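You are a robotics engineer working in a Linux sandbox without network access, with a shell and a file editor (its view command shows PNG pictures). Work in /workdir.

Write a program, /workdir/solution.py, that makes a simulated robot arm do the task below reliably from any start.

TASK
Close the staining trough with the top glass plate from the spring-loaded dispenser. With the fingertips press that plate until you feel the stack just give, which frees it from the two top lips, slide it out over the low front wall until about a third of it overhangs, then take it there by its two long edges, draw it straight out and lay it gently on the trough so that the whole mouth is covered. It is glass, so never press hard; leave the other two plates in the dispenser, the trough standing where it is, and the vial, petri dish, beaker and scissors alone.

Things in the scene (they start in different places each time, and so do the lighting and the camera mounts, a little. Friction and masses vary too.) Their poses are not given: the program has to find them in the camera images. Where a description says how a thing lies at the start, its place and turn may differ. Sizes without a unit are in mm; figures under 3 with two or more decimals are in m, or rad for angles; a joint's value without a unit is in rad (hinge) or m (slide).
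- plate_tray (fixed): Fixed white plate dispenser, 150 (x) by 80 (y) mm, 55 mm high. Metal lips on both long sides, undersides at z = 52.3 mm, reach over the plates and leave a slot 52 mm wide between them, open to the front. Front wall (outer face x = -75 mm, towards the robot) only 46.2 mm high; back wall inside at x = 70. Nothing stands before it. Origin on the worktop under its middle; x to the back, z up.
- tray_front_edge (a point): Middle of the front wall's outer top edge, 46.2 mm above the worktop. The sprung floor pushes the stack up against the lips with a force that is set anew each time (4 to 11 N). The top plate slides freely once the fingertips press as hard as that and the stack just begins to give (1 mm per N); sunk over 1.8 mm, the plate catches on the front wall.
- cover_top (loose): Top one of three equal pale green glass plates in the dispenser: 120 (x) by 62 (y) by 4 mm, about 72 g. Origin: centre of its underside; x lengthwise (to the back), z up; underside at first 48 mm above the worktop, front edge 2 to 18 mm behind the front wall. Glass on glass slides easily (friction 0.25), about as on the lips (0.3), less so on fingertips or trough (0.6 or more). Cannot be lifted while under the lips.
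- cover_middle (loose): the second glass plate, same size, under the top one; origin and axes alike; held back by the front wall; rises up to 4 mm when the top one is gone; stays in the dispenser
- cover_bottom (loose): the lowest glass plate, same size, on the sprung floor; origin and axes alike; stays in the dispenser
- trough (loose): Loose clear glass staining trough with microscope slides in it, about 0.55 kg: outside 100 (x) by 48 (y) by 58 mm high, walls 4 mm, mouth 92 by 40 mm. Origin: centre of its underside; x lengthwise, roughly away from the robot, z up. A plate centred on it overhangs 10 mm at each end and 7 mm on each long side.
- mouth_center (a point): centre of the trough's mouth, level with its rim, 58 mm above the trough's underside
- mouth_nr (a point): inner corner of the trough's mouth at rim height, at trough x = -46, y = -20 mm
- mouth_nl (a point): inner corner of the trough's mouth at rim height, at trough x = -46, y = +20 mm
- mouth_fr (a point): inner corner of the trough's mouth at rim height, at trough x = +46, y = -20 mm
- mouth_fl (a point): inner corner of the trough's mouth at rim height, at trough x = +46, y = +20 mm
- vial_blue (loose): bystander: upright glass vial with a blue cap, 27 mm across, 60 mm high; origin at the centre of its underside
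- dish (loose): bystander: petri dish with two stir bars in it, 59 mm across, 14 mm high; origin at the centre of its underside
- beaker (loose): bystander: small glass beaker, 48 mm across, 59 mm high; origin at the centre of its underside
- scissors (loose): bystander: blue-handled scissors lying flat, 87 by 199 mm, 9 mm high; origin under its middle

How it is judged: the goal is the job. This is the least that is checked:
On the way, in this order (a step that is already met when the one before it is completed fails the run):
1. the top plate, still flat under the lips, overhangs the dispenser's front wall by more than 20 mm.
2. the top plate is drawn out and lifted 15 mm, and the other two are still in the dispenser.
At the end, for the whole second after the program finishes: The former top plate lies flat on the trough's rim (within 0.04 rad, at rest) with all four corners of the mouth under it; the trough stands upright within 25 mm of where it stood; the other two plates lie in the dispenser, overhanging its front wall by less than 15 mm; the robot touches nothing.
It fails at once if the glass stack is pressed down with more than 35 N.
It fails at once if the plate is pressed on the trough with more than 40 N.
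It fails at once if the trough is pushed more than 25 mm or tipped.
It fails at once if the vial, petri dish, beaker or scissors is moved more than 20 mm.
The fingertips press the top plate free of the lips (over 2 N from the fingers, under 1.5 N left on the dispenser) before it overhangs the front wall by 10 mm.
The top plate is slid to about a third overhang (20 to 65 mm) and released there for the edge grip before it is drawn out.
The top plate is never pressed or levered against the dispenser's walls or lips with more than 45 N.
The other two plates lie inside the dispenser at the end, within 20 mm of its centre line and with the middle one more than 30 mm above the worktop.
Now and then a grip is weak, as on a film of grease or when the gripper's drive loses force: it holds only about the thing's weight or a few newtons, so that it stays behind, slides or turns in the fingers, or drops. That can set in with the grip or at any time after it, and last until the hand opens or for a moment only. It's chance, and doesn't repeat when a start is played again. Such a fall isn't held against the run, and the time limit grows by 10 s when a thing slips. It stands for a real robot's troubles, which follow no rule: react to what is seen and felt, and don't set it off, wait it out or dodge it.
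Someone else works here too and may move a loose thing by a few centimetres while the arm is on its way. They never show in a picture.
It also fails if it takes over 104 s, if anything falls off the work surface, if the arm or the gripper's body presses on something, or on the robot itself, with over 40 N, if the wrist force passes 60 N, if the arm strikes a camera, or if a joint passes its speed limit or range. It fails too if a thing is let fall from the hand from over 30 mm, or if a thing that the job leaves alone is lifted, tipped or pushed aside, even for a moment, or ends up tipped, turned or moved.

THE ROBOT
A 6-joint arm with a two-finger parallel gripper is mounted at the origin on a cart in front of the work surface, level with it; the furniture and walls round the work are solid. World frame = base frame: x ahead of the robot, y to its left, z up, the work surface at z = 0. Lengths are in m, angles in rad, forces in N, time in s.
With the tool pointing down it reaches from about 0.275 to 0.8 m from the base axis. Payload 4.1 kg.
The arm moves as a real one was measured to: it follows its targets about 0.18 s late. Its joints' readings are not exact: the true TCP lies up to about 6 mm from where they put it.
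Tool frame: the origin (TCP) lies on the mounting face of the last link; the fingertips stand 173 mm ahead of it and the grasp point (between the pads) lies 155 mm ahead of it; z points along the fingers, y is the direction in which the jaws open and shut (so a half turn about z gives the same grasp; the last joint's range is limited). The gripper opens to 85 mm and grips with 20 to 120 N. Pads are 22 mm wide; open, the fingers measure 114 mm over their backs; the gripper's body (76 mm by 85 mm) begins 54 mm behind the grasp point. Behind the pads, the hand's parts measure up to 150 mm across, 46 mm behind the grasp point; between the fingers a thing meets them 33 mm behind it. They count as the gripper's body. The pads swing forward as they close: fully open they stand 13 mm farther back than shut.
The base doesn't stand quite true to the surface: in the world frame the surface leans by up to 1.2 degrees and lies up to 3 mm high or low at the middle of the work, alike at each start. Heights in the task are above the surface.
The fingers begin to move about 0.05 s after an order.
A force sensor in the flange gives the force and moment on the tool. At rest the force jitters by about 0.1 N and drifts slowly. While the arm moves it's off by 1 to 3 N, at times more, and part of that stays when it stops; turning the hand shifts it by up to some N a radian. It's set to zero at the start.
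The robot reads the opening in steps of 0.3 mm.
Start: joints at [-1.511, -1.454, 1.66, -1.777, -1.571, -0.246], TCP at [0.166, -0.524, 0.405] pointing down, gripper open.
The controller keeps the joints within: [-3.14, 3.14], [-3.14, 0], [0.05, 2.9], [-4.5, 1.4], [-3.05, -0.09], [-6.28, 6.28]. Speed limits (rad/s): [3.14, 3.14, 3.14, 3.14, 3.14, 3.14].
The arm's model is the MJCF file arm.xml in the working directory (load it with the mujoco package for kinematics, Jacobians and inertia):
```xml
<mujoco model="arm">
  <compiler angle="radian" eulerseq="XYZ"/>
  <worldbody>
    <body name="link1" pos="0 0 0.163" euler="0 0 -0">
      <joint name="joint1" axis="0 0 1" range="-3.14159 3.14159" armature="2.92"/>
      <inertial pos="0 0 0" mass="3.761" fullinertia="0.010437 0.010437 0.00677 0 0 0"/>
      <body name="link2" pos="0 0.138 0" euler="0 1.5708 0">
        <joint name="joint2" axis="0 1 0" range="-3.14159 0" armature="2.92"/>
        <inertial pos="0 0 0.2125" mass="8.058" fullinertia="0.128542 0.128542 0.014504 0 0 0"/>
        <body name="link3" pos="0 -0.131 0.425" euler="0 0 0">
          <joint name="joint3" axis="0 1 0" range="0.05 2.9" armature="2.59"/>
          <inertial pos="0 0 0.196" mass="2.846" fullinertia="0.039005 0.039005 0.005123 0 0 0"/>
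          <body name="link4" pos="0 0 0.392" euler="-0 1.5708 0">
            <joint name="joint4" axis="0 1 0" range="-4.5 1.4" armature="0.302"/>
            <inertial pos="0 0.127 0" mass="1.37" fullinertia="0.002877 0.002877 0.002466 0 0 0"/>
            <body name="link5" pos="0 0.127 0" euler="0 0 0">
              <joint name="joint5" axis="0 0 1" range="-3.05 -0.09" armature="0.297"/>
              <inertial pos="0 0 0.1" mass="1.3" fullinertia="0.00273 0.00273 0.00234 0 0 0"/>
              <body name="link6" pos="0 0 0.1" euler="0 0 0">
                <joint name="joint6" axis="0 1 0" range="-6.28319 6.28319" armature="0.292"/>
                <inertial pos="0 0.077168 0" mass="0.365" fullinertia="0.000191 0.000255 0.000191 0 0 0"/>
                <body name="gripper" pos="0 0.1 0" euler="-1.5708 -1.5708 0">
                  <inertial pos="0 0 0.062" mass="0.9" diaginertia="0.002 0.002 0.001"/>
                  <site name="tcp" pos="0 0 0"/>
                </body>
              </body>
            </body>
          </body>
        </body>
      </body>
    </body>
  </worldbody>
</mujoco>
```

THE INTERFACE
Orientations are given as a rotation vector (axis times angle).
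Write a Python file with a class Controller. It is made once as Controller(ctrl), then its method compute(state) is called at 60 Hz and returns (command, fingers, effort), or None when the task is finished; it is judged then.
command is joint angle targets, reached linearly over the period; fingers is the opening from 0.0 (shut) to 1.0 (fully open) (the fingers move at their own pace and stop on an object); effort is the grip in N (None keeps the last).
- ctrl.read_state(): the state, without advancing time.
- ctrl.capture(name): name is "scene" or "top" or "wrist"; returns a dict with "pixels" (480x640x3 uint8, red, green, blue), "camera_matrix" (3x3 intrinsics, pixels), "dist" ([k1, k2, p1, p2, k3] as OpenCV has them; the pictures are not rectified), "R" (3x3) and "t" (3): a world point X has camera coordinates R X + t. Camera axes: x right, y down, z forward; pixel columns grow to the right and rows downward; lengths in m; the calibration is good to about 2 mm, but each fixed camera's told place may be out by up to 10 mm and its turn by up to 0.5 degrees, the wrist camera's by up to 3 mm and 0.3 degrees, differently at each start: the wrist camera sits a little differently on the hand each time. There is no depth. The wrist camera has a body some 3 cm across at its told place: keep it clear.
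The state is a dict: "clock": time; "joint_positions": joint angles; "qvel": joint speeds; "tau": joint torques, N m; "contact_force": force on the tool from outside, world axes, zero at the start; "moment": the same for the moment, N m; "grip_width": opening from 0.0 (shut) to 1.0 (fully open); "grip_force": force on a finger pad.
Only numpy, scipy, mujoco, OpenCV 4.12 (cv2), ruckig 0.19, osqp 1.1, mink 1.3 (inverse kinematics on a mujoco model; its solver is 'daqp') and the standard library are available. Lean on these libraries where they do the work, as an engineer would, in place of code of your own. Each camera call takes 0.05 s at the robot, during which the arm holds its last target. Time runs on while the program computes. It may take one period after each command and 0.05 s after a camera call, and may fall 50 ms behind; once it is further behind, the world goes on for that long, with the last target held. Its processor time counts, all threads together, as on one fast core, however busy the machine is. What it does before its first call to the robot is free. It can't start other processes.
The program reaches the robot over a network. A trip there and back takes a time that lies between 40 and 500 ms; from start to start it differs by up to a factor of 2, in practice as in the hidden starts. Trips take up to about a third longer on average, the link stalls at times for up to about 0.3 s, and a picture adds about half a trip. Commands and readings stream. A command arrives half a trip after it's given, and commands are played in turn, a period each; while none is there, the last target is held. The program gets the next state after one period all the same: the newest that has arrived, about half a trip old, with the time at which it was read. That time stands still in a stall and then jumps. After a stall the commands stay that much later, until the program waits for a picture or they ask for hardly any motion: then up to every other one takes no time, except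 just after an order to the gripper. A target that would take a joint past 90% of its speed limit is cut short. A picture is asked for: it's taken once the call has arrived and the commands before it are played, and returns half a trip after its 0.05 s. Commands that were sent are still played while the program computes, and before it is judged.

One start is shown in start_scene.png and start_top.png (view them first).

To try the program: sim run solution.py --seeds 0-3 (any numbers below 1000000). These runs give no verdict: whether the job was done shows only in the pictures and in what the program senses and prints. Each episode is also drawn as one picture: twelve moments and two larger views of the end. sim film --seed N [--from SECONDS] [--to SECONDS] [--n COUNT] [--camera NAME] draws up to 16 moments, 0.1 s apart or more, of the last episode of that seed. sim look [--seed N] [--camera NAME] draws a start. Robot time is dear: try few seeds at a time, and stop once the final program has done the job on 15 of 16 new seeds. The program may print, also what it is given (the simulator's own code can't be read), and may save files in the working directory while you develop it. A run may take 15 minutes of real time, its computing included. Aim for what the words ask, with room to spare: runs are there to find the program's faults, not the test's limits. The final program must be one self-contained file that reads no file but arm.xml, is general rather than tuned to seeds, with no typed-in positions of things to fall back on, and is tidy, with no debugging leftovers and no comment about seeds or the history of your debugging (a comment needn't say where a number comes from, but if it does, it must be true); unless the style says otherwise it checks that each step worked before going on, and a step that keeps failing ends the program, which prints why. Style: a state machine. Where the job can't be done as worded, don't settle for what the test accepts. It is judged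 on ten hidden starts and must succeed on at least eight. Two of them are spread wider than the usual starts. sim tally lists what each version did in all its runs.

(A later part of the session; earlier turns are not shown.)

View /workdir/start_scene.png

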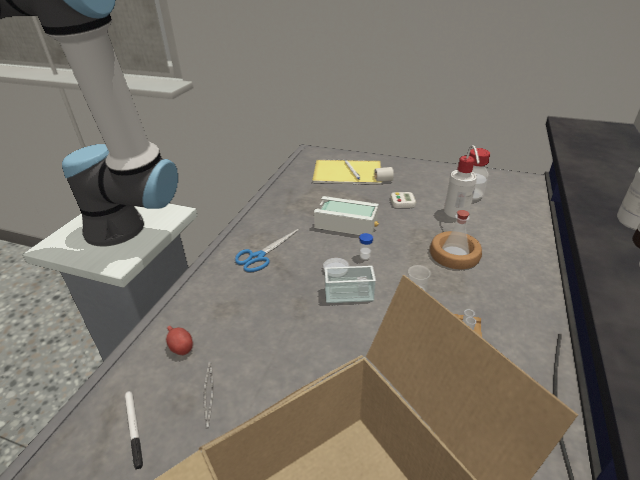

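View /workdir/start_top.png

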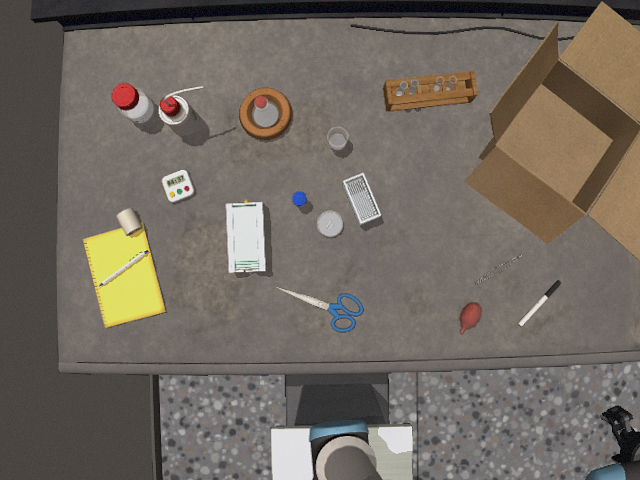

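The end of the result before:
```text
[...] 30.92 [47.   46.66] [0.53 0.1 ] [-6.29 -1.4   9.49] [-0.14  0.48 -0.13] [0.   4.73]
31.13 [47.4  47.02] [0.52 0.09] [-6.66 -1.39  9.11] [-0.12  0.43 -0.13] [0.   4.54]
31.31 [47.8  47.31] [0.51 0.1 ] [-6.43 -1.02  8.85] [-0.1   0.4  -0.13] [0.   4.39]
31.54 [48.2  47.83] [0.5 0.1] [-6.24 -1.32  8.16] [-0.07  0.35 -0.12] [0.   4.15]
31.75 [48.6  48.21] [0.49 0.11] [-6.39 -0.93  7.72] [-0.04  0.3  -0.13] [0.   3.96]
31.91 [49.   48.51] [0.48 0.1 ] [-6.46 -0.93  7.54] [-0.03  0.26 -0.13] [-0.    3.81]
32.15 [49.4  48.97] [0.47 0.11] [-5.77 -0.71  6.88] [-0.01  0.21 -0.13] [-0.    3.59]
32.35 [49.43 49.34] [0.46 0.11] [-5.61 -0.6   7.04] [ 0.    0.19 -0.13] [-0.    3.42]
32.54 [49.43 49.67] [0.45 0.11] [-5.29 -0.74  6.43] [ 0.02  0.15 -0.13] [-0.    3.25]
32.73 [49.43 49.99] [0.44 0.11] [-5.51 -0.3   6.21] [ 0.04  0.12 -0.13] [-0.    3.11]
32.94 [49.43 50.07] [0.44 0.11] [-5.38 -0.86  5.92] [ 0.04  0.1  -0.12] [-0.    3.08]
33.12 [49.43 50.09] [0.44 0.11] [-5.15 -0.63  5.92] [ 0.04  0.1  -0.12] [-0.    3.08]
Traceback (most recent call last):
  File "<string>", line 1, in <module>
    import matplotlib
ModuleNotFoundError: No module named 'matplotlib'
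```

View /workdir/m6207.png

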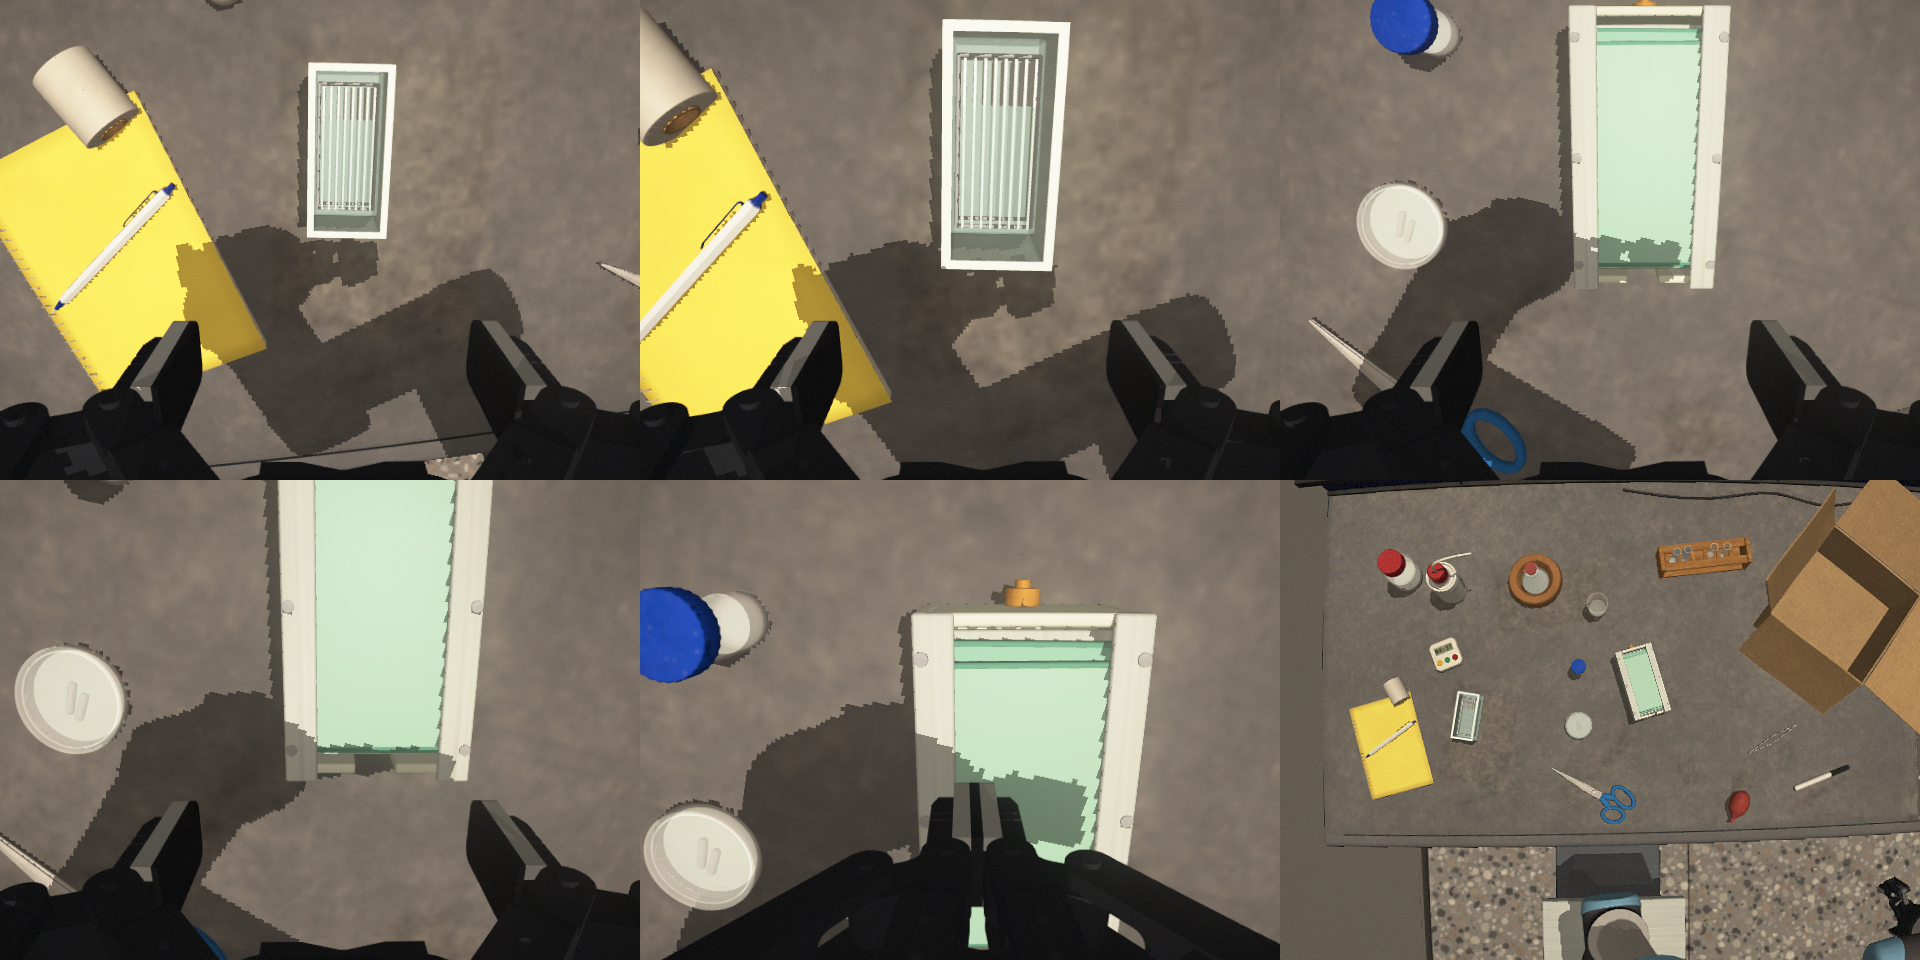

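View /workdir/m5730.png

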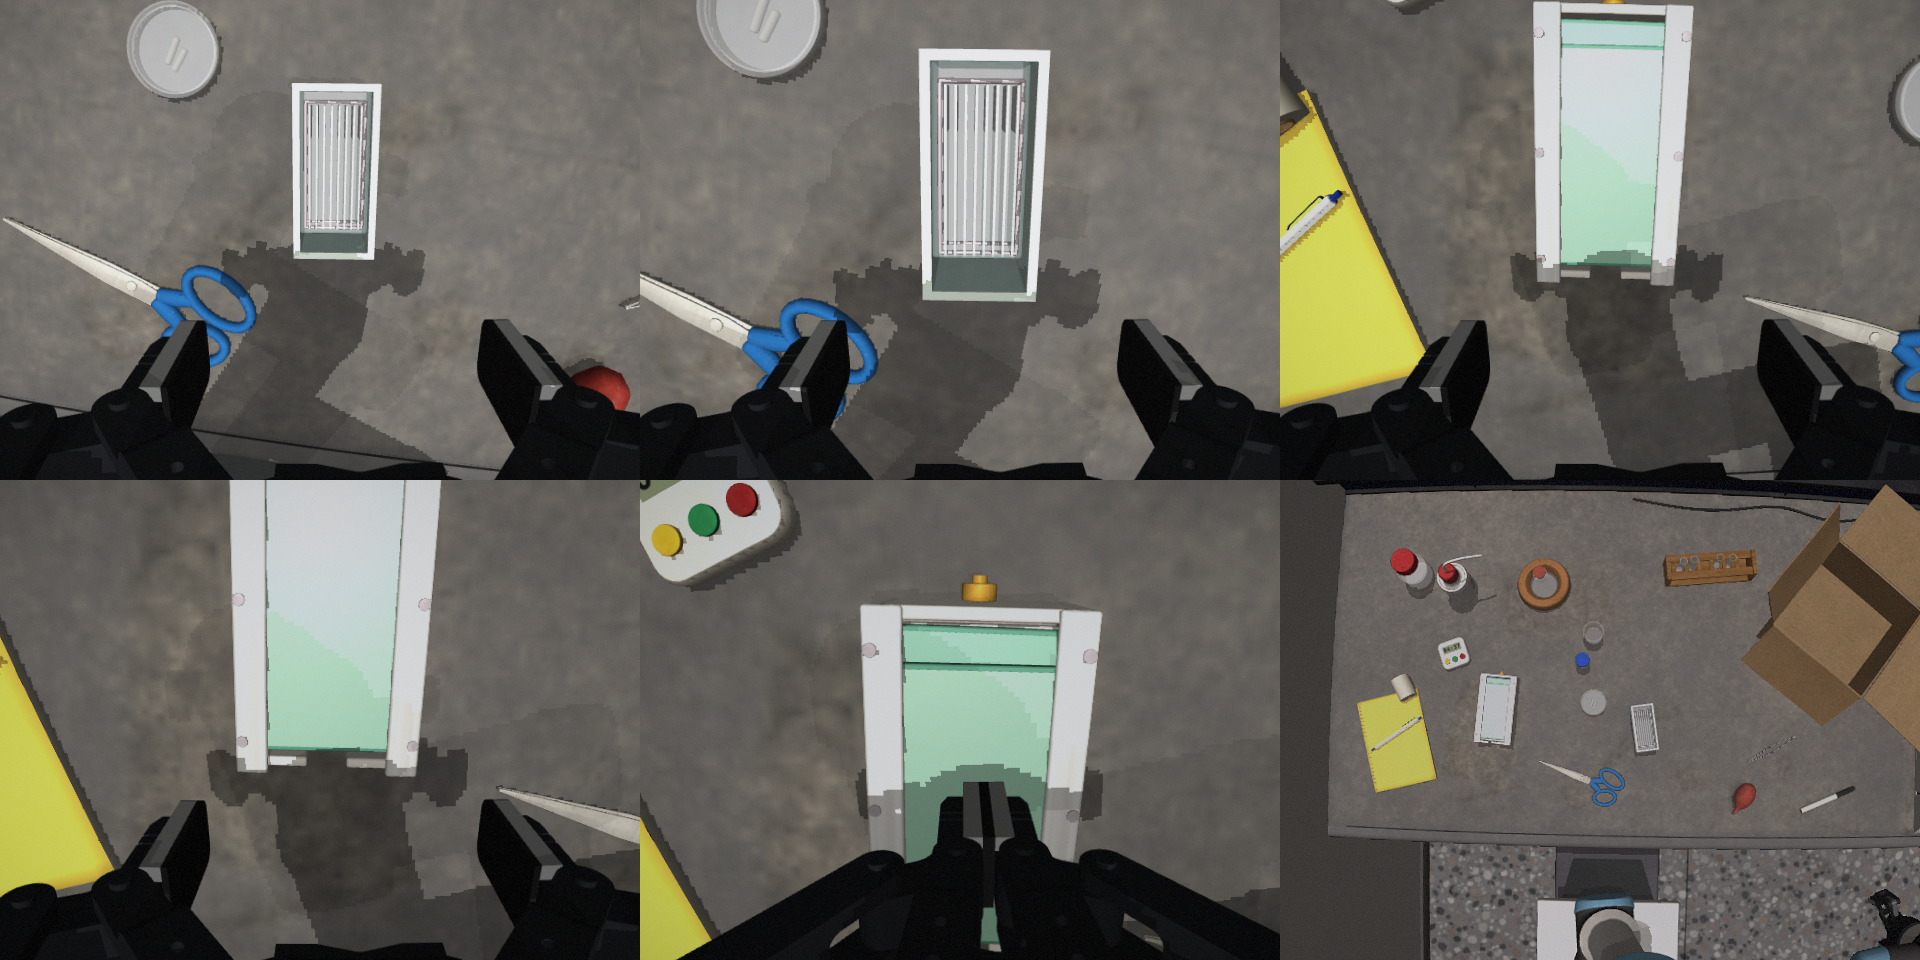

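```bash
cd /workdir; cat > dev/vision.py <<'E'
import cv2
import mink
import mujoco
import numpy as np
from ruckig import InputParameter, Ruckig, Synchronization, Trajectory
from scipy.optimize import least_squares
from scipy.spatial.transform import Rotation

cv2.setNumThreads(1)

PERIOD = 1 / 60
MM = 1e-3

# ---------------------------------------------------------------- frames


def frame(x=0.0, y=0.0, z=0.0, yaw=0.0, pitch=0.0, roll=0.0):
    T = np.eye(4)
    T[:3, :3] = Rotation.from_euler("ZYX", [yaw, pitch, roll]).as_matrix()
    T[:3, 3] = x, y, z
    return T


def coords(T):
    """The inverse of frame()."""
    return np.r_[T[:3, 3], Rotation.from_matrix(T[:3, :3]).as_euler("ZYX")]


def apply(T, points):
    return points @ T[:3, :3].T + T[:3, 3]


inv = np.linalg.inv

# ---------------------------------------------------------------- vision


class Outline:
    """Points along a thing's edges, in its own frame, with normals from bright to dark."""

    def __init__(self, segments, spacing=2 * MM):
        """Walking a segment (x0, y0, x1, y1) in the plane z = 0, the bright side is on the left."""
        points, normals = [], []
        for x0, y0, x1, y1 in segments:
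            a, b = np.array([x0, y0, 0.0]), np.array([x1, y1, 0.0])
            length = np.linalg.norm(b - a)
            for s in np.linspace(MM, length - MM, max(3, int(length / spacing))):
                points.append(a + (b - a) * s / length)
                normals.append(np.cross(b - a, [0, 0, 1]) / length)
        self.points, self.normals = np.array(points), np.array(normals)
        self.radius = np.linalg.norm(self.points, axis=1).max()


def rectangle(length, width):
    x, y = length / 2, width / 2
    return [(-x, -y, x, -y), (x, -y, x, y), (x, y, -x, y), (-x, y, -x, -y)]


def flipped(segments):
    return [(x1, y1, x0, y0) for x0, y0, x1, y1 in segments]


TRAY_OUTLINE = Outline(rectangle(.15,.08)[:3] + [(-.075,.04,-.075,.026), (-.075,-.026,-.075,-.04)])
TRAY_COARSE = Outline(rectangle(.15,.08))
TROUGH_OUTLINE = Outline(rectangle(.1,.048) + flipped(rectangle(.092,.04)))
PLATE_OUTLINE = Outline(rectangle(.12,.062))
FINGER_OUTLINE = Outline([(-.008,.0425,.008,.0425)[i] for i in (2,3,0,1)] and [(.008,.0425,-.008,.0425),(-.008,-.0425,.008,-.0425),(.011,.049,.011,.0425),(.011,-.0425,.011,-.049)],0.7*MM)


class Picture:
    def __init__(self, shot):
        self.rgb = np.asarray(shot["pixels"], np.float32)
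        self.grey = self.rgb.min(axis=2)
        self.K, self.dist = np.asarray(shot["camera_matrix"]), np.asarray(shot["dist"])
        self.view = np.eye(4)
        self.view[:3, :3], self.view[:3, 3] = shot["R"], shot["t"]
        self.visible = np.ones(self.grey.shape, np.float32)

    def project(self, points):
        p = apply(self.view, points)
        xy = p[..., :2] / p[..., 2:]
        r2 = np.minimum((xy ** 2).sum(axis=-1, keepdims=True), 1.2)
        k1, k2, _, _, k3 = self.dist
        return xy * (1 + r2 * (k1 + r2 * (k2 + r2 * k3))) * np.diag(self.K)[:2] + self.K[:2, 2]

    @staticmethod
    def sample(image, pixels, border=cv2.BORDER_REPLICATE):
        return cv2.remap(image, pixels.astype(np.float32), None, cv2.INTER_LINEAR, borderMode=border)

    def search(self, image, outline, centre, reach, turn, cell):
        """Slide and turn an outline over the plane of `centre`; returns the best pose and its score."""
        half = np.ceil((np.asarray(reach) + outline.radius) / cell).astype(int) + 2
        xs, ys = np.meshgrid(np.arange(-half[0], half[0] + 1), np.arange(-half[1], half[1] + 1))
        pixels = self.project(apply(centre, np.dstack([xs, ys, 0 * xs]) * cell))
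        flat = cv2.GaussianBlur(np.log(self.sample(image, pixels) + 10), (0, 0), 0.7)
        slope = np.dstack([cv2.Sobel(flat, -1, 1, 0), cv2.Sobel(flat, -1, 0, 1)]) / 8
        slope /= np.sqrt((slope ** 2).sum(axis=2, keepdims=True) + 0.06 ** 2)
        slope *= self.sample(self.visible, pixels, cv2.BORDER_CONSTANT)[..., None]
        r = int(outline.radius / cell) + 2
        best = (-np.inf, None)
        for yaw in np.linspace(-turn, turn, 1 + 2 * int(np.ceil(turn * outline.radius / cell / 2))):
            T = frame(yaw=yaw)
            cols, rows = np.rint(apply(T, outline.points)[:, :2] / cell + r).astype(int).T
            template = np.zeros((2 * r + 1, 2 * r + 1, 2), np.float32)
            np.add.at(template, (rows, cols), -apply(T, outline.normals)[:, :2] / len(cols))
            _, score, _, at = cv2.minMaxLoc(cv2.matchTemplate(slope, template, cv2.TM_CCORR))
            if score > best[0]:
                best = score, frame(*(np.array(at) + r - half) * cell, yaw=yaw)
        return centre @ best[1], best[0]

    def refine(self, image, outline, pose, free, reaches=(8, 4, 2.5)):
        """Fit the `free` coordinates of a pose to the edges within `reaches` pixels of the outline.

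        Returns the pose, the share of the outline in view, and the share of that which lies on an edge.
        """
        free = list(free)

        def moved(step):
            full = np.zeros(6)
            full[free] = step
            return pose @ frame(*full)

        for reach in reaches:
            pixels = self.project(apply(pose, outline.points))
            tangent = self.project(apply(pose, outline.points + MM * np.cross([0, 0, 1], outline.normals))) - pixels
            normal = np.c_[-tangent[:, 1], tangent[:, 0]] / np.linalg.norm(tangent, axis=1, keepdims=True)
            offsets = np.arange(-reach - 1, reach + 1.01, 0.25)
            lines = pixels[:, None] + offsets[:, None] * normal[:, None]
            seen = self.sample(self.visible, lines, cv2.BORDER_CONSTANT).min(axis=1) > 0.99
            profile = cv2.GaussianBlur(self.sample(image, lines), (9, 1), 2)
            fall = profile[:, :-8] - profile[:, 8:]
            offsets = offsets[4:-4]
            peak = (fall * (1 - 0.5 * (offsets / reach) ** 2)).argmax(axis=1)
            weight = np.maximum(fall, 0) ** 2 * (np.abs(offsets - offsets[peak, None]) <= 1.25) + 1e-9
            edge = pixels + normal * ((weight * offsets).sum(axis=1) / weight.sum(axis=1))[:, None]
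            use = seen & (fall.max(axis=1) > 8)
            if use.sum() < 12:
                return pose, seen.mean(), 0.0

            def misses(step):
                return ((self.project(apply(moved(step), outline.points[use])) - edge[use]) * normal[use]).sum(axis=1)

            fit = least_squares(misses, np.zeros(len(free)), loss="cauchy", f_scale=reach / 5, x_scale="jac", max_nfev=10)
            pose = moved(fit.x)
        self.dbg = edge[use], fit.fun
        return pose, seen.mean(), (np.abs(fit.fun) < 1).sum() / seen.sum()
E
cat > dev/t1.py <<'E'
from vision import *
import pickle,time
np.set_printoptions(precision=2,suppress=True,linewidth=160)
def show(T): c=coords(T); return np.r_[c[:3]*1000,np.degrees(c[3:])]
c=pickle.load(open('data/p0_top.pkl','rb'))
for f in [f'pics/look_{i}.png' for i in range(1,7)]+['start_top.png']:
    c['pixels']=cv2.imread(f)[...,::-1].copy(); t=time.time(); p=Picture(c)
    a,sa=p.search(p.grey,TRAY_COARSE,frame(.55,0,.055),(.22,.45),1.2,3*MM);t1=time.time()-t
    b,sb=p.search(p.grey,TROUGH_OUTLINE,frame(.55,0,.058),(.22,.45),1.57,2*MM)
    print(show(a),sa,show(b),sb,p.project(np.array([a[:3,3],b[:3,3]])).round().ravel(),t1,time.time()-t)
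for f in ['6207','5730']:
    P,L=pickle.load(open(f'data/p1_{f}.pkl','rb'))
    for k in ['tr_hi','tr_lo','ty_hi','ty_lo']:
        p=Picture(P[k]); H=frame(*P[k]['pose']); t=time.time()
        o,z=(TROUGH_OUTLINE,.058) if k[1]=='r' else (TRAY_OUTLINE,.055)
        C=H@frame(.04); C[2,3]=z
        T,s=p.search(p.grey,o,C,(.04,.04),.15,1.5*MM)
        T4,a,b=p.refine(p.grey,o,T,range(4)); T6,a,b6=p.refine(p.grey,o,T4,range(6))
        print(k,show(T),round(s,2),show(T4),show(T6),np.array([a,b,b6,time.time()-t]),np.std(p.dbg[1]))
        Hf,a,b=p.refine(p.grey,FINGER_OUTLINE,H@frame(z=.013),range(3),(14,5,2.5)); print('   hand',show(inv(H)@Hf),a,b)
E
python dev/t1.py
```

```text
[622.   -57.    55.    16.18   0.     0.  ] 0.9520900249481201 [556.   320.    58.    -8.18   0.     0.  ] 0.751107394695282 [363. 201. 185. 235.] 0.4096965789794922 1.1356539726257324
[568.   189.    55.   -12.13   0.     0.  ] 0.9164912700653076 [ 532.   -214.     58.    -24.53    0.      0.  ] 0.7517297267913818 [247. 228. 438. 242.] 0.4434812068939209 1.1442451477050781
[ 571.   -135.     55.      4.04    0.      0.  ] 0.9320628643035889 [546.   188.    58.   -16.36   0.     0.  ] 0.7468904256820679 [400. 224. 247. 239.] 0.40131235122680664 1.1049644947052002
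[580.   270.    55.   -12.13   0.     0.  ] 0.9135869741439819 [ 542.   -152.     58.    -24.53    0.      0.  ] 0.8660063743591309 [208. 223. 409. 238.] 0.3865816593170166 1.099405288696289
[ 586.   -123.     55.     -8.09    0.      0.  ] 0.9217337369918823 [510.   326.    58.   -28.62   0.     0.  ] 0.7582669854164124 [395. 217. 182. 257.] 0.42561984062194824 0.9098665714263916
[568.   258.    55.    -8.09   0.     0.  ] 0.8684078454971313 [524.   -58.    58.     8.18   0.     0.  ] 0.7088279724121094 [214. 229. 365. 247.] 0.26136326789855957 0.7505755424499512
[550. 192.  55.   0.   0.   0.] 0.9437697529792786 [628.   -54.    58.    20.44   0.     0.  ] 0.7750316262245178 [245. 237. 362. 198.] 0.3007810115814209 0.8048450946807861
tr_hi [565.74 310.36  58.    -9.     0.     0.  ] 0.91 [564.99 310.54  57.2  -10.06   0.     0.  ] [564.98 310.56  57.17 -10.06  -0.11  -0.64] [1.   1.   1.   0.05] 0.11170101471150241
   hand [-9.86e+08  2.10e+06 -3.29e+06 -5.85e-16  0.00e+00  0.00e+00] 0.0 0.0
tr_lo [564.76 310.51  58.    -9.     0.     0.  ] 0.91 [565.22 310.33  56.96 -10.06   0.     0.  ] [565.18 310.36  56.96 -10.04  -0.22  -0.71] [1.   1.   1.   0.05] 0.11262486359266381
   hand [-7.42 -0.43  6.22 -0.    0.    0.  ] 1.0 0.5483870967741935
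ty_hi [628.35 -72.18  55.    15.     0.     0.  ] 0.93 [628.07 -71.26  57.72  15.26   0.     0.  ] [628.15 -71.23  57.69  15.22   0.27   0.03] [1.   0.97 0.97 0.09] 0.3389084823900952
   hand [-6.98  1.5   7.04  0.    0.    0.  ] 1.0 0.27419354838709675
ty_lo [626.42 -72.7   55.    15.     0.     0.  ] 0.64 [628.6  -71.29  58.14  15.22   0.     0.  ] [628.52 -71.26  57.9   15.19   0.26  -0.53] [0.67 0.97 0.97 0.08] 0.2533321019166103
   hand [-1.26e+09 -9.06e+06 -3.38e+07  9.05e-16  0.00e+00  0.00e+00] 0.0 0.0
tr_hi [540.7  -72.35  58.     9.     0.     0.  ] 0.68 [542.76 -72.64  65.24   8.41   0.     0.  ] [542.73 -72.62  65.35   8.42  -0.27  -0.62] [1.   1.   1.   0.06] 0.11082402900366699
   hand [-3.39  0.   13.    0.    0.    0.  ] 1.0 0.0
tr_lo [542.91 -73.51  58.     9.     0.     0.  ] 0.71 [542.8  -73.02  64.76   8.41   0.     0.  ] [542.77 -72.98  64.77   8.42  -0.13  -1.04] [1.   1.   1.   0.05] 0.10166290145192501
   hand [ 2.55 -0.19 16.68 -0.    0.    0.  ] 1.0 0.7419354838709677
ty_hi [577.72 251.89  55.    -4.72   0.     0.  ] 0.97 [577.86 251.84  53.98  -4.49   0.     0.  ] [577.75 251.98  53.99  -4.48  -0.15  -1.09] [0.9  1.   1.   0.06] 0.2163029051833901
   hand [-1.8  -0.26 16.63 -0.    0.    0.  ] 1.0 1.0
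ty_lo [577.22 251.92  55.    -4.72   0.     0.  ] 0.64 [577.94 251.7   54.17  -4.52   0.     0.  ] [578.4  252.06  54.21  -4.49  -0.18  -2.59] [0.66 1.   0.99 0.07] 0.275645801307825
   hand [-4.1   0.82 13.   -0.    0.    0.  ] 1.0 0.45161290322580644
```

```bash
cd /workdir; cat > dev/t2.py <<'E'
from vision import *
import pickle
rows=[]
for f in ['6207','5730']:
    P,L=pickle.load(open(f'data/p1_{f}.pkl','rb')); r=[]
    for k,cs,ys,z in [('ty_lo',[(130,300),(430,300)],[.0425,.049],.013),('ty_press',[(280,280)],[0,.0065],0)]:
        p=Picture(P[k]); H=frame(*P[k]['pose'])
        for c in cs:
            im=cv2.resize(P[k]['pixels'][c[1]:c[1]+110,c[0]:c[0]+120,::-1],None,fx=5,fy=5,interpolation=cv2.INTER_NEAREST)
            im=(255*(im/255)**.6).astype(np.uint8)
            for x in(-.011,.011):
              for y in ys:
                for s in(1,-1):
                  for dz in (0,.0375):
                    u=(p.project(apply(H,np.array([x,s*y,z+dz])))-c+.5)*5; cv2.circle(im,tuple(int(v) for v in u),3,(0,0,255),-1)
            r.append(im)
    rows.append(np.hstack(r))
cv2.imwrite('m.png',np.vstack(rows))
E
python dev/t2.py
```

View /workdir/m.png

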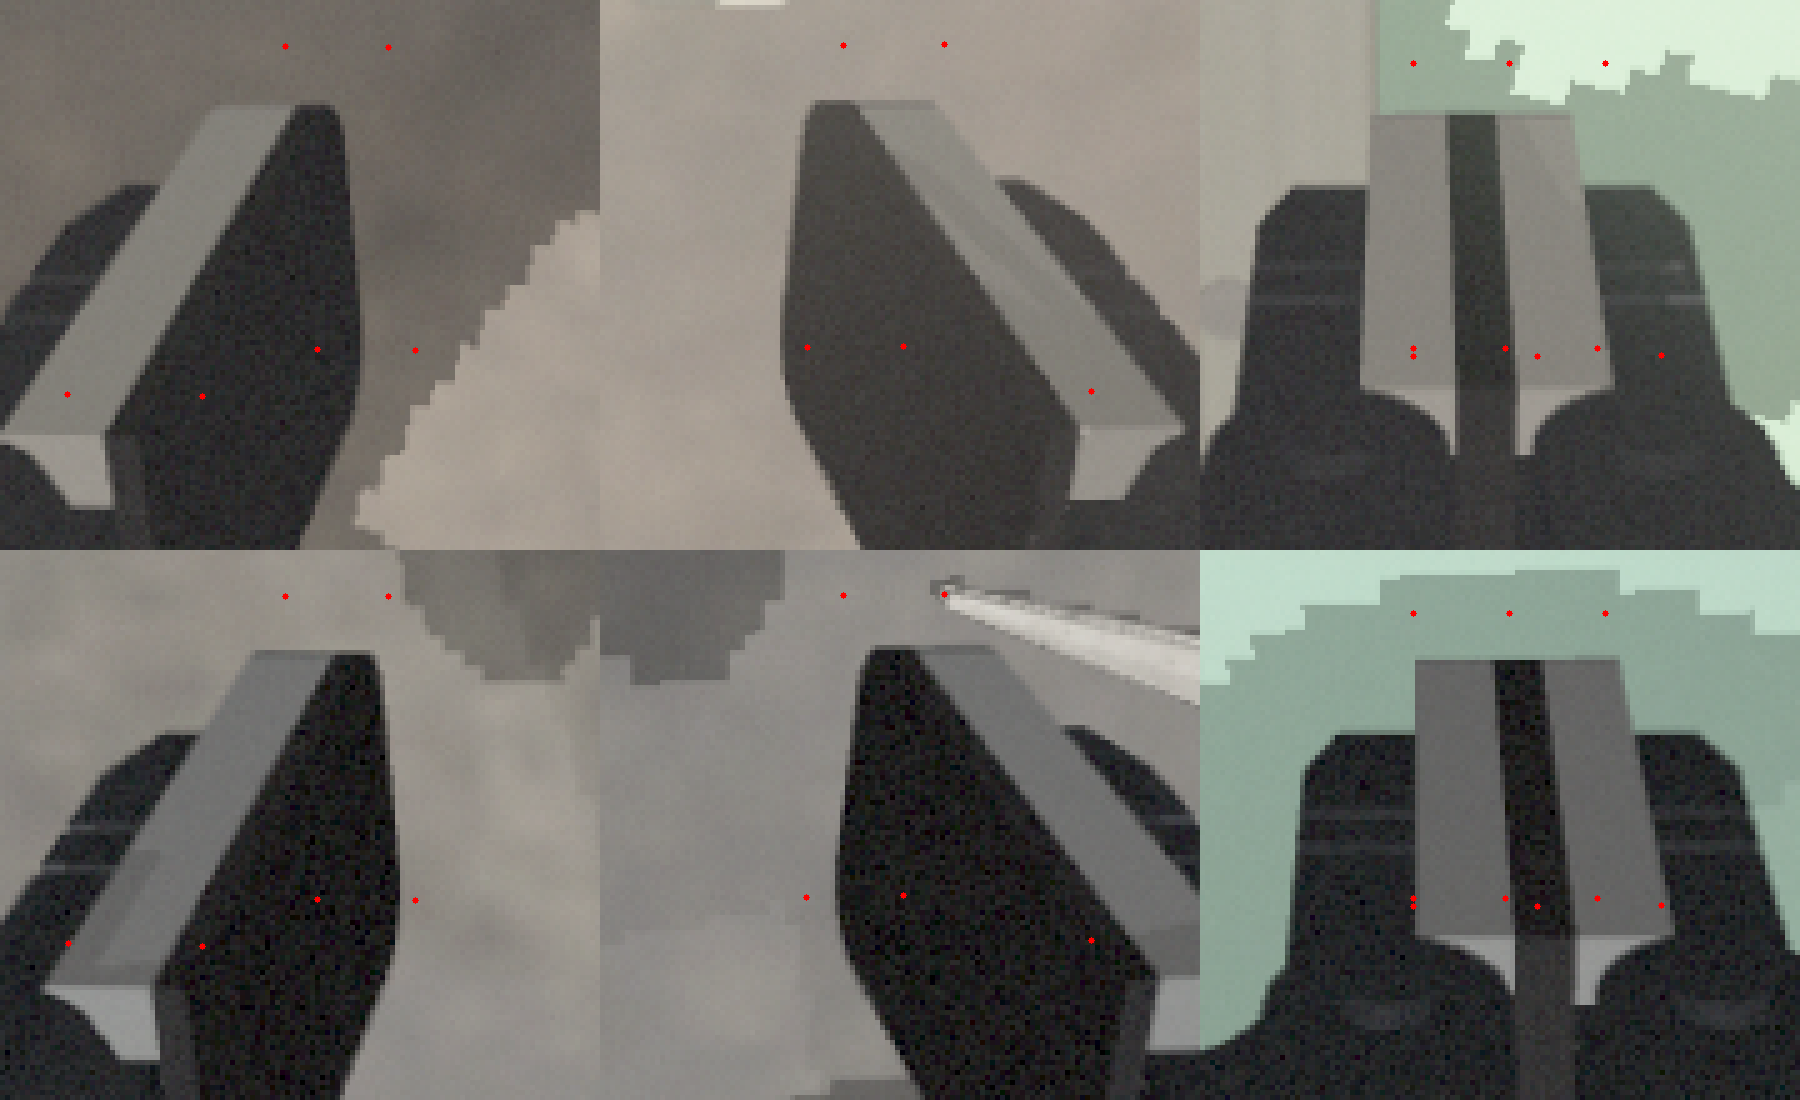

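```bash
cd /workdir; python - <<'E'
s=open('dev/vision.py').read()
a=s.index('TRAY_OUTLINE ='); b=s.index('class Picture')
s=s[:a]+'''TRAY_BOX = Outline(rectangle(*TRAY_SIZE))
TRAY_LIPS = Outline(rectangle(*TRAY_SIZE)[:3] + [(TRAY_FRONT, 0.040, TRAY_FRONT, 0.026), (TRAY_FRONT, -0.026, TRAY_FRONT, -0.040)])
TROUGH_RIM = Outline(rectangle(*TROUGH_SIZE) + flipped(rectangle(*MOUTH_SIZE)))
PLATE_EDGES = Outline(rectangle(PLATE_LENGTH, PLATE_WIDTH))
# Where grey pad meets black rubber, on the side of the open fingers that faces the camera.
PAD_SIDE = frame(x=PAD_WIDTH / 2, pitch=np.pi / 2)
PAD_SEAMS = Outline([(-0.048, 0.0441, -0.027, 0.0441), (-0.027, -0.0441, -0.048, -0.0441)], spacing=MM)


'''+s[b:]
s=s.replace('''MM = 1e-3
''','''MM = 1e-3

# Sizes. The frames of tray, trough and plate used here lie in the middle of their top faces.
TRAY_SIZE, TRAY_HEIGHT, TRAY_FRONT = (0.150, 0.080), 0.055, -0.075
LIP_THICKNESS = 2.7 * MM
TROUGH_SIZE, MOUTH_SIZE, TROUGH_HEIGHT = (0.100, 0.048), (0.092, 0.040), 0.058
PLATE_LENGTH, PLATE_WIDTH, PLATE_THICKNESS = 0.120, 0.062, 0.004
SPRING_RATE = 1 / MM
FINGER_LENGTH, FULL_OPENING, PAD_WIDTH = 0.173, 0.085, 0.022
''')
open('dev/vision.py','w').write(s)
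E
cat > dev/t1.py <<'E'
from vision import *
import pickle,time
np.set_printoptions(precision=2,suppress=True,linewidth=160)
def show(T): c=coords(T); return np.r_[c[:3]*1000,np.degrees(c[3:])]
for f in ['6207','5730']:
    P,L=pickle.load(open(f'data/p1_{f}.pkl','rb'))
    for k in ['tr_hi','tr_lo','ty_hi','ty_lo']:
        p=Picture(P[k]); H=frame(*P[k]['pose']); t=time.time()
        Hf,a,b=p.refine(p.grey,PAD_SEAMS,H@PAD_SIDE,(1,2),(18,5,2.5)); print('   hand',show(inv(H)@Hf@inv(PAD_SIDE)),a,b, show(inv(H)@inv(p.view)))
    p=Picture(P['ty_press']); H=frame(*P['ty_press']['pose'])
    o=Outline([(0,-.007,0,.007)],.5*MM)
    Hf,a,b=p.refine(p.grey,o,H@PAD_SIDE,(2,),(18,5,2.5)); print('   shut',show(inv(H)@Hf@inv(PAD_SIDE)),a,b)
    o=Outline(flipped([(0,-.007,0,.007)]),.5*MM)
    Hf,a,b=p.refine(p.grey,o,H@PAD_SIDE,(2,),(18,5,2.5)); print('   shut',show(inv(H)@Hf@inv(PAD_SIDE)),a,b)
E
python dev/t1.py
```

```text
   hand [ 0. -0.  0. -0.  0.  0.] 1.0 0.0 [ 74.66   6.35 143.16 -90.01  -0.02 162.94]
   hand [ 0. -0.  0. -0.  0.  0.] 1.0 0.0 [ 74.68   6.43 143.2  -90.01  -0.02 162.94]
   hand [ 0. -0.  0.  0.  0.  0.] 1.0 0.0 [ 74.68   6.47 143.16 -90.02  -0.02 162.94]
   hand [ 0. -0.  0.  0.  0.  0.] 1.0 0.0 [ 74.7    6.43 143.22 -90.01  -0.01 162.94]
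   shut [ 0. -0.  0.  0.  0.  0.] 1.0 0.0
   shut [-3.24 -0.    0.    0.    0.    0.  ] 1.0 0.6071428571428571
   hand [ 0.03 -0.33  0.    0.    0.    0.  ] 1.0 1.0 [ 74.59   6.35 143.2  -90.03  -0.01 162.94]
   hand [ 0.12 -0.28  0.   -0.    0.    0.  ] 1.0 1.0 [ 74.68   6.43 143.2  -90.01  -0.01 162.94]
   hand [ 0.11 -0.33  0.   -0.    0.    0.  ] 1.0 1.0 [ 74.67   6.38 143.16 -90.01  -0.01 162.94]
   hand [ 0.14 -0.28  0.   -0.    0.    0.  ] 1.0 1.0 [ 74.71   6.43 143.26 -90.01  -0.02 162.94]
   shut [-0.  0.  0. -0.  0.  0.] 1.0 0.0
   shut [-0.  0.  0. -0.  0.  0.] 1.0 0.0
```

```bash
cd /workdir; python - <<'E'
s=open('dev/vision.py').read()
s=s.replace('''full[free] = step
            return pose @ frame(*full)''','''full[free] = step
            return pose @ frame(*full * [MM, MM, MM, 0.02, 0.02, 0.02])''')
s=s.replace('''loss="cauchy", f_scale=reach / 5, x_scale="jac", max_nfev=10)''','''f_scale=reach / 5, xtol=1e-3, max_nfev=20,
                                loss="soft_l1" if reach == reaches[0] else "cauchy")''')
open('dev/vision.py','w').write(s)
E
python dev/t1.py
cat > dev/main.py <<'E'


# ---------------------------------------------------------------- arm


class Arm:
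    """Kinematics of the hand frame: at the tips of the shut fingers, z up, x towards the camera."""

    TCP = frame(z=FINGER_LENGTH, roll=np.pi)

    def __init__(self, joints):
        model = mujoco.MjModel.from_xml_path("arm.xml")
        self.target, self.reading = mink.Configuration(model), mink.Configuration(model)
        self.target.update(joints)
        self.task = mink.FrameTask("tcp", "site", position_cost=1.0, orientation_cost=1.0)

    def hand(self, joints):
        self.reading.update(np.asarray(joints))
        return self.reading.get_transform_frame_to_world("tcp", "site").as_matrix() @ inv(self.TCP)

    def joints(self, hand):
        self.task.set_target(mink.SE3.from_matrix(hand @ self.TCP))
        for _ in range(2):
            self.target.integrate_inplace(mink.solve_ik(self.target, [self.task], 1.0, "daqp", 1e-9, limits=[]), 1.0)
        return self.target.q.copy()


def line(start, goal, speed):
    """Hand poses, one per period, along a smooth straight move."""
    request, path = InputParameter(6), Trajectory(6)
    request.current_position, request.target_position = coords(start).tolist(), coords(goal).tolist()
    request.max_velocity = [speed] * 3 + [1.0] * 3
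    request.max_acceleration = [min(0.8, 4 * speed)] * 3 + [2.5] * 3
    request.max_jerk = [5.0] * 3 + [15.0] * 3
    request.synchronization = Synchronization.Phase
    Ruckig(6).calculate(request, path)
    for t in np.arange(PERIOD, path.duration + PERIOD, PERIOD):
        yield frame(*path.at_time(min(t, path.duration))[0])


def tip_height(opening):
    """How far above the hand frame the fingertips stand; they swing back as they open."""
    return np.interp(opening, [0, 0.03, 0.045, 0.062, 0.073, FULL_OPENING], [0, 0.0006, 0.0024, 0.0057, 0.0089, 0.013])


class Controller:
    def __init__(self, ctrl):
        self.ctrl = ctrl
        self.state = ctrl.read_state()
        self.arm = Arm(self.state["joint_positions"])
        self.goal = self.hand = self.arm.hand(self.state["joint_positions"])
        self.opening, self.effort = FULL_OPENING, 40.0
        self.forces = deque(maxlen=20)
        self.bias = np.zeros(3)
        self.mount, self.mount_error = None, np.zeros(3)
        self.steps = self.run()

    def compute(self, state):
        self.state = state
        self.hand = self.arm.hand(state["joint_positions"])
        self.forces.append(state["contact_force"])
        try:
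            next(self.steps)
        except StopIteration:
            return None
        return self.arm.joints(self.goal), self.opening / FULL_OPENING, self.effort

    @property
    def force(self):
        return self.hand[:3, :3].T @ (np.mean(list(self.forces)[-4:], axis=0) - self.bias)

    @property
    def press(self):
        return 2 * self.state["grip_force"]

    def tare(self):
        self.bias = np.mean(self.forces, axis=0)

    def wait(self, seconds):
        for _ in range(round(seconds / PERIOD)):
            yield

    def move(self, goal, speed=0.35):
        for self.goal in line(self.goal, goal, speed):
            yield

    def settle(self):
        for _ in range(120):
            if np.linalg.norm((self.hand - self.goal)[:3, 3]) < 0.3 * MM:
                break
            yield
        yield from self.wait(0.25)

    def look(self):
        yield from self.wait(0.35)
        pic = Picture(self.ctrl.capture("wrist"))
        if self.mount is None:
            self.mount = pic.view @ self.goal
        pic.hand = inv(pic.view) @ self.mount
        pic.view = pic.view @ pic.hand @ frame(*self.mount_error) @ inv(pic.hand)
        return pic

    def run(self):
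        top = Picture(self.ctrl.capture("top"))
        tray, sa = top.search(top.grey, TRAY_BOX, frame(.55, 0, .055), (.22, .45), 1.2, 3 * MM)
        trough, sb = top.search(top.grey, TROUGH_RIM, frame(.55, 0, .058), (.22, .45), 1.57, 2 * MM)
        print(show(tray), sa, show(trough), sb)
        yield from self.move(frame(0.36, -0.25, 0.23, -0.6))
        yield from self.move(tray @ frame(-0.035, 0, 0.12))
        pic = yield from self.look()
        Hf, a, b = pic.refine(pic.grey, PAD_SEAMS, pic.hand @ PAD_SIDE, (1, 2), (18, 5, 2.5))
        self.mount_error = (inv(pic.hand) @ Hf @ inv(PAD_SIDE))[:3, 3]
        print('mount', self.mount_error * 1000, b)
        pic.view = pic.view @ pic.hand @ frame(*self.mount_error) @ inv(pic.hand)
        T, s = pic.search(pic.grey, TRAY_LIPS, tray, (.04, .04), .15, 1.5 * MM)
        T, a, b = pic.refine(pic.grey, TRAY_LIPS, T, range(4))
        T, a, b = pic.refine(pic.grey, TRAY_LIPS, T, range(6), (3, 2.5))
        print('tray', show(T), s, a, b)
        trough[:2, 3] += (T - tray)[:2, 3]
        tray = T
        self.opening = 0
        yield from self.move(tray @ frame(0.015, 0, 0.02))
        yield from self.move(tray @ frame(0.015, 0, 0.004), 0.05)
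        yield from self.settle()
        self.tare()
        z = 0.004
        S = []
        while True:
            zm = (inv(tray) @ self.hand)[2, 3]
            S.append((zm, self.press))
            if self.press < 1:
                z = max(z - 0.004 * PERIOD, min(z, zm - 1.5 * MM))
            else:
                z = max(z - 0.001 * PERIOD, min(z, zm - 0.6 * MM - 0.1 * MM * self.press))
                A = np.array(S)
                up = A[A[:, 0] >= zm + 0.45 * MM]
                if up[-1, 1] > 2.5 and self.press - up[-1, 1] < 1.0:
                    break
            self.goal = tray @ frame(0.015, 0, z)
            yield
        soft = A[len(up):]
        level = np.median(soft[:, 1] + SPRING_RATE * soft[:, 0])
        zk, Fk = A[np.argmax((A[:, 1] > 2.5) & (A[:, 1] + SPRING_RATE * A[:, 0] > level - 0.35))]
        Fk = level - SPRING_RATE * zk
        print('knee', zk, Fk, z, zm, self.state['clock'])
        sag = 0.085 * MM * (Fk + .8)
        surface = zk
        for P in line(tray @ frame(0.015), tray @ frame(0.015 - 0.057), 0.02):
            zm = (inv(tray) @ self.hand)[2, 3]
            surface += 0.08 * (zm + max((self.press - Fk) / SPRING_RATE, -0.2 * MM) - surface)
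            self.goal = P @ frame(z=surface - 0.8 * MM - sag)
            yield
        yield from self.wait(.3)
        print('surface', surface)
        yield from self.move(self.goal @ frame(z=0.015), 0.05)
        self.opening = FULL_OPENING
        yield from self.move(tray @ frame(-0.085, 0, 0.085))
        pic = yield from self.look()
        yield from self.move(tray @ frame(-0.12, 0, 0.04))
        pic = yield from self.look()
        zg = surface - 0.002 - 0.009 - tip_height(PLATE_WIDTH)
        yield from self.move(tray @ frame(-0.093, 0, 0.015))
        yield from self.move(tray @ frame(-0.093, 0, zg), 0.06)
        yield from self.settle()
        self.tare()
        self.opening = 0.055
        yield from self.wait(1.5)
        pic = yield from self.look()
        yield from self.move(self.goal @ frame(-0.092), 0.035)
        pic = yield from self.look()
        yield from self.move(self.goal @ frame(z=0.05), 0.1)
        pic = yield from self.look()
        side = np.sign((inv(trough) @ tray)[1, 3])
        yield from self.move(trough @ frame(-0.034, side * 0.09, 0.055), 0.2)
        pic = yield from self.look()
        T, s = pic.search(pic.grey, TROUGH_RIM, trough, (.05, .05), .2, 1.5 * MM)
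        T, a, b = pic.refine(pic.grey, TROUGH_RIM, T, range(4))
        print('trough', show(T), s, a, b)
        trough = T
        zc = zk + LIP_THICKNESS - 0.007 - tip_height(PLATE_WIDTH)
        yield from self.move(trough @ frame(-0.034, 0, zc + 0.025), 0.2)
        pic = yield from self.look()
        yield from self.move(trough @ frame(-0.034, 0, zc + 0.004), 0.05)
        yield from self.settle()
        self.tare()
        z = zc + 0.004
        while self.force[2] < 2.5 and z > zc - 0.005:
            zm = (inv(trough) @ self.hand)[2, 3]
            z = max(z - 0.003 * PERIOD, min(z, zm - 0.9 * MM))
            self.goal = trough @ frame(-0.034, 0, z)
            yield
        print('touch', zm - zc, self.state['clock'])
        self.goal = trough @ frame(-0.034, 0, zm)
        yield from self.wait(.3)
        self.opening = 0.075
        yield from self.wait(1)
        yield from self.move(trough @ frame(-0.034, 0, 0.09), .1)
        pic = yield from self.look()
        pic = self.ctrl.capture('top')
E
cat > dev/wrap.py <<'E'

import pickle as _pk, time as _t
np.set_printoptions(precision=2, suppress=True, linewidth=160)
def show(T):
    c = coords(T); return np.r_[c[:3] * 1000, np.degrees(c[3:])]
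class _Ctrl:
    def __init__(s, c, o): s.c = c; s.o = o
    def read_state(s): return s.c.read_state()
    def capture(s, n):
        p = s.c.capture(n); s.o._pics.append(dict(p, name=n, goal=s.o.goal.copy(), clock=s.o.state['clock'], opening=s.o.opening, mount_error=np.array(s.o.mount_error))); return p
_Base = Controller
class Controller(_Base):
    def __init__(s, ctrl):
        s._pics = []; s._log = []
        super().__init__(_Ctrl(ctrl, s))
    def _dump(s):
        n = 'data/run_%05d.pkl' % (int(abs(s._pics[0]['t'][0]) * 1e7) % 100000); print('LOG', n)
        _pk.dump((s._pics, np.array(s._log)), open(n, 'wb'))
    def compute(s, st):
        try: r = super().compute(st)
        except Exception:
            s._dump(); raise
        s._log.append(np.r_[st['clock'], s.goal[:3, 3], s.hand[:3, 3], s.hand[:3, :3].T @ (st['contact_force'] - s.bias), st['moment'], st['grip_width'] * 85, st['grip_force']])
        if r is None: s._dump()
        return r
E
cat > dev/mont.py <<'E'
import pickle,sys,cv2,numpy as np
P,L=pickle.load(open(f'data/run_{sys.argv[1]}.pkl','rb'))
idx=[int(i) for i in sys.argv[2:]] or range(1,len(P))
ims=[cv2.putText(P[i]['pixels'][...,::-1].copy(),f"{i} {P[i]['clock']:.1f}",(5,20),0,.7,(0,255,255),2) for i in idx]
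while len(ims)%3: ims.append(ims[0]*0)
m=np.vstack([np.hstack(ims[i:i+3]) for i in range(0,len(ims),3)])
cv2.imwrite('m.png',cv2.resize(m,None,fx=.75,fy=.75,interpolation=cv2.INTER_AREA))
E
cat > dev/log.py <<'E'
import pickle,sys,numpy as np
np.set_printoptions(precision=1,suppress=True,linewidth=160)
P,L=pickle.load(open(f'data/run_{sys.argv[1]}.pkl','rb'))
a,b,n=float(sys.argv[2]),float(sys.argv[3]),int(sys.argv[4])
for l in L[(L[:,0]>=a)&(L[:,0]<=b)][::n]: print('%.2f  %.1f %.1f %.2f | %.1f %.1f %.2f | F %.1f %.1f %.1f | M %.2f %.2f %.2f | w %.1f g %.2f'%(l[0],*l[1:7]*1000,*l[7:]))
E
(echo "from collections import deque"; cat dev/vision.py dev/main.py dev/wrap.py) > d.py; sim run d.py --seeds 1
```

```text
   hand [-1.02  2.56  0.   -0.    0.    0.  ] 1.0 1.0 [ 74.66   6.35 143.16 -90.01  -0.02 162.94]
   hand [-1.    2.64  0.   -0.    0.    0.  ] 1.0 1.0 [ 74.68   6.43 143.2  -90.01  -0.02 162.94]
   hand [ 4.6  -0.81  0.    0.    0.    0.  ] 1.0 0.6190476190476191 [ 74.68   6.47 143.16 -90.02  -0.02 162.94]
   hand [ 4.63 -0.87  0.    0.    0.    0.  ] 1.0 0.6190476190476191 [ 74.7    6.43 143.22 -90.01  -0.01 162.94]
   shut [ 0. -0.  0.  0.  0.  0.] 1.0 0.0
   shut [ 0.28 -0.    0.    0.    0.    0.  ] 1.0 0.0
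   hand [ 0.03 -0.33  0.    0.    0.    0.  ] 1.0 1.0 [ 74.59   6.35 143.2  -90.03  -0.01 162.94]
   hand [ 0.12 -0.28  0.   -0.    0.    0.  ] 1.0 1.0 [ 74.68   6.43 143.2  -90.01  -0.01 162.94]
   hand [ 0.11 -0.33  0.   -0.    0.    0.  ] 1.0 1.0 [ 74.67   6.38 143.16 -90.01  -0.01 162.94]
   hand [ 0.14 -0.28  0.   -0.    0.    0.  ] 1.0 1.0 [ 74.71   6.43 143.26 -90.01  -0.02 162.94]
   shut [-0.  0.  0. -0.  0.  0.] 1.0 0.0
   shut [ 2.95  0.    0.   -0.    0.    0.  ] 1.0 1.0
seed 1: ran (46.93 s, 0.63 s of it while the program computed)
  peaks (forces smoothed over 0.04 s; joint_speed as a share of its limit): {'wrist_N': 9.09, 'joint_speed': 0.26}
  printed:
    [622.   -57.    55.    16.18   0.     0.  ] 0.951479971408844 [556.   320.    58.    -8.18   0.     0.  ] 0.7508248090744019
    mount [ 4.3  -0.97  0.  ] 0.6190476190476191
    tray [623.82 -71.24  57.12  15.22   0.29  -1.53] 0.9101656675338745 1.0 0.9705882352941176
    knee -0.0018737426829554399 7.863470711168228 -0.003626476897680229 -0.002289779261049743 11.4167
    surface -0.0023340907906007915
    trough [560.93 311.69  57.09  -9.98   0.     0.  ] 0.9409743547439575 1.0 1.0
    touch -0.0014433305049816967 40.8917
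    LOG data/run_11336.pkl
seed 1 drawn, picture: /workdir/pics/film_4_1.png
1 run
```

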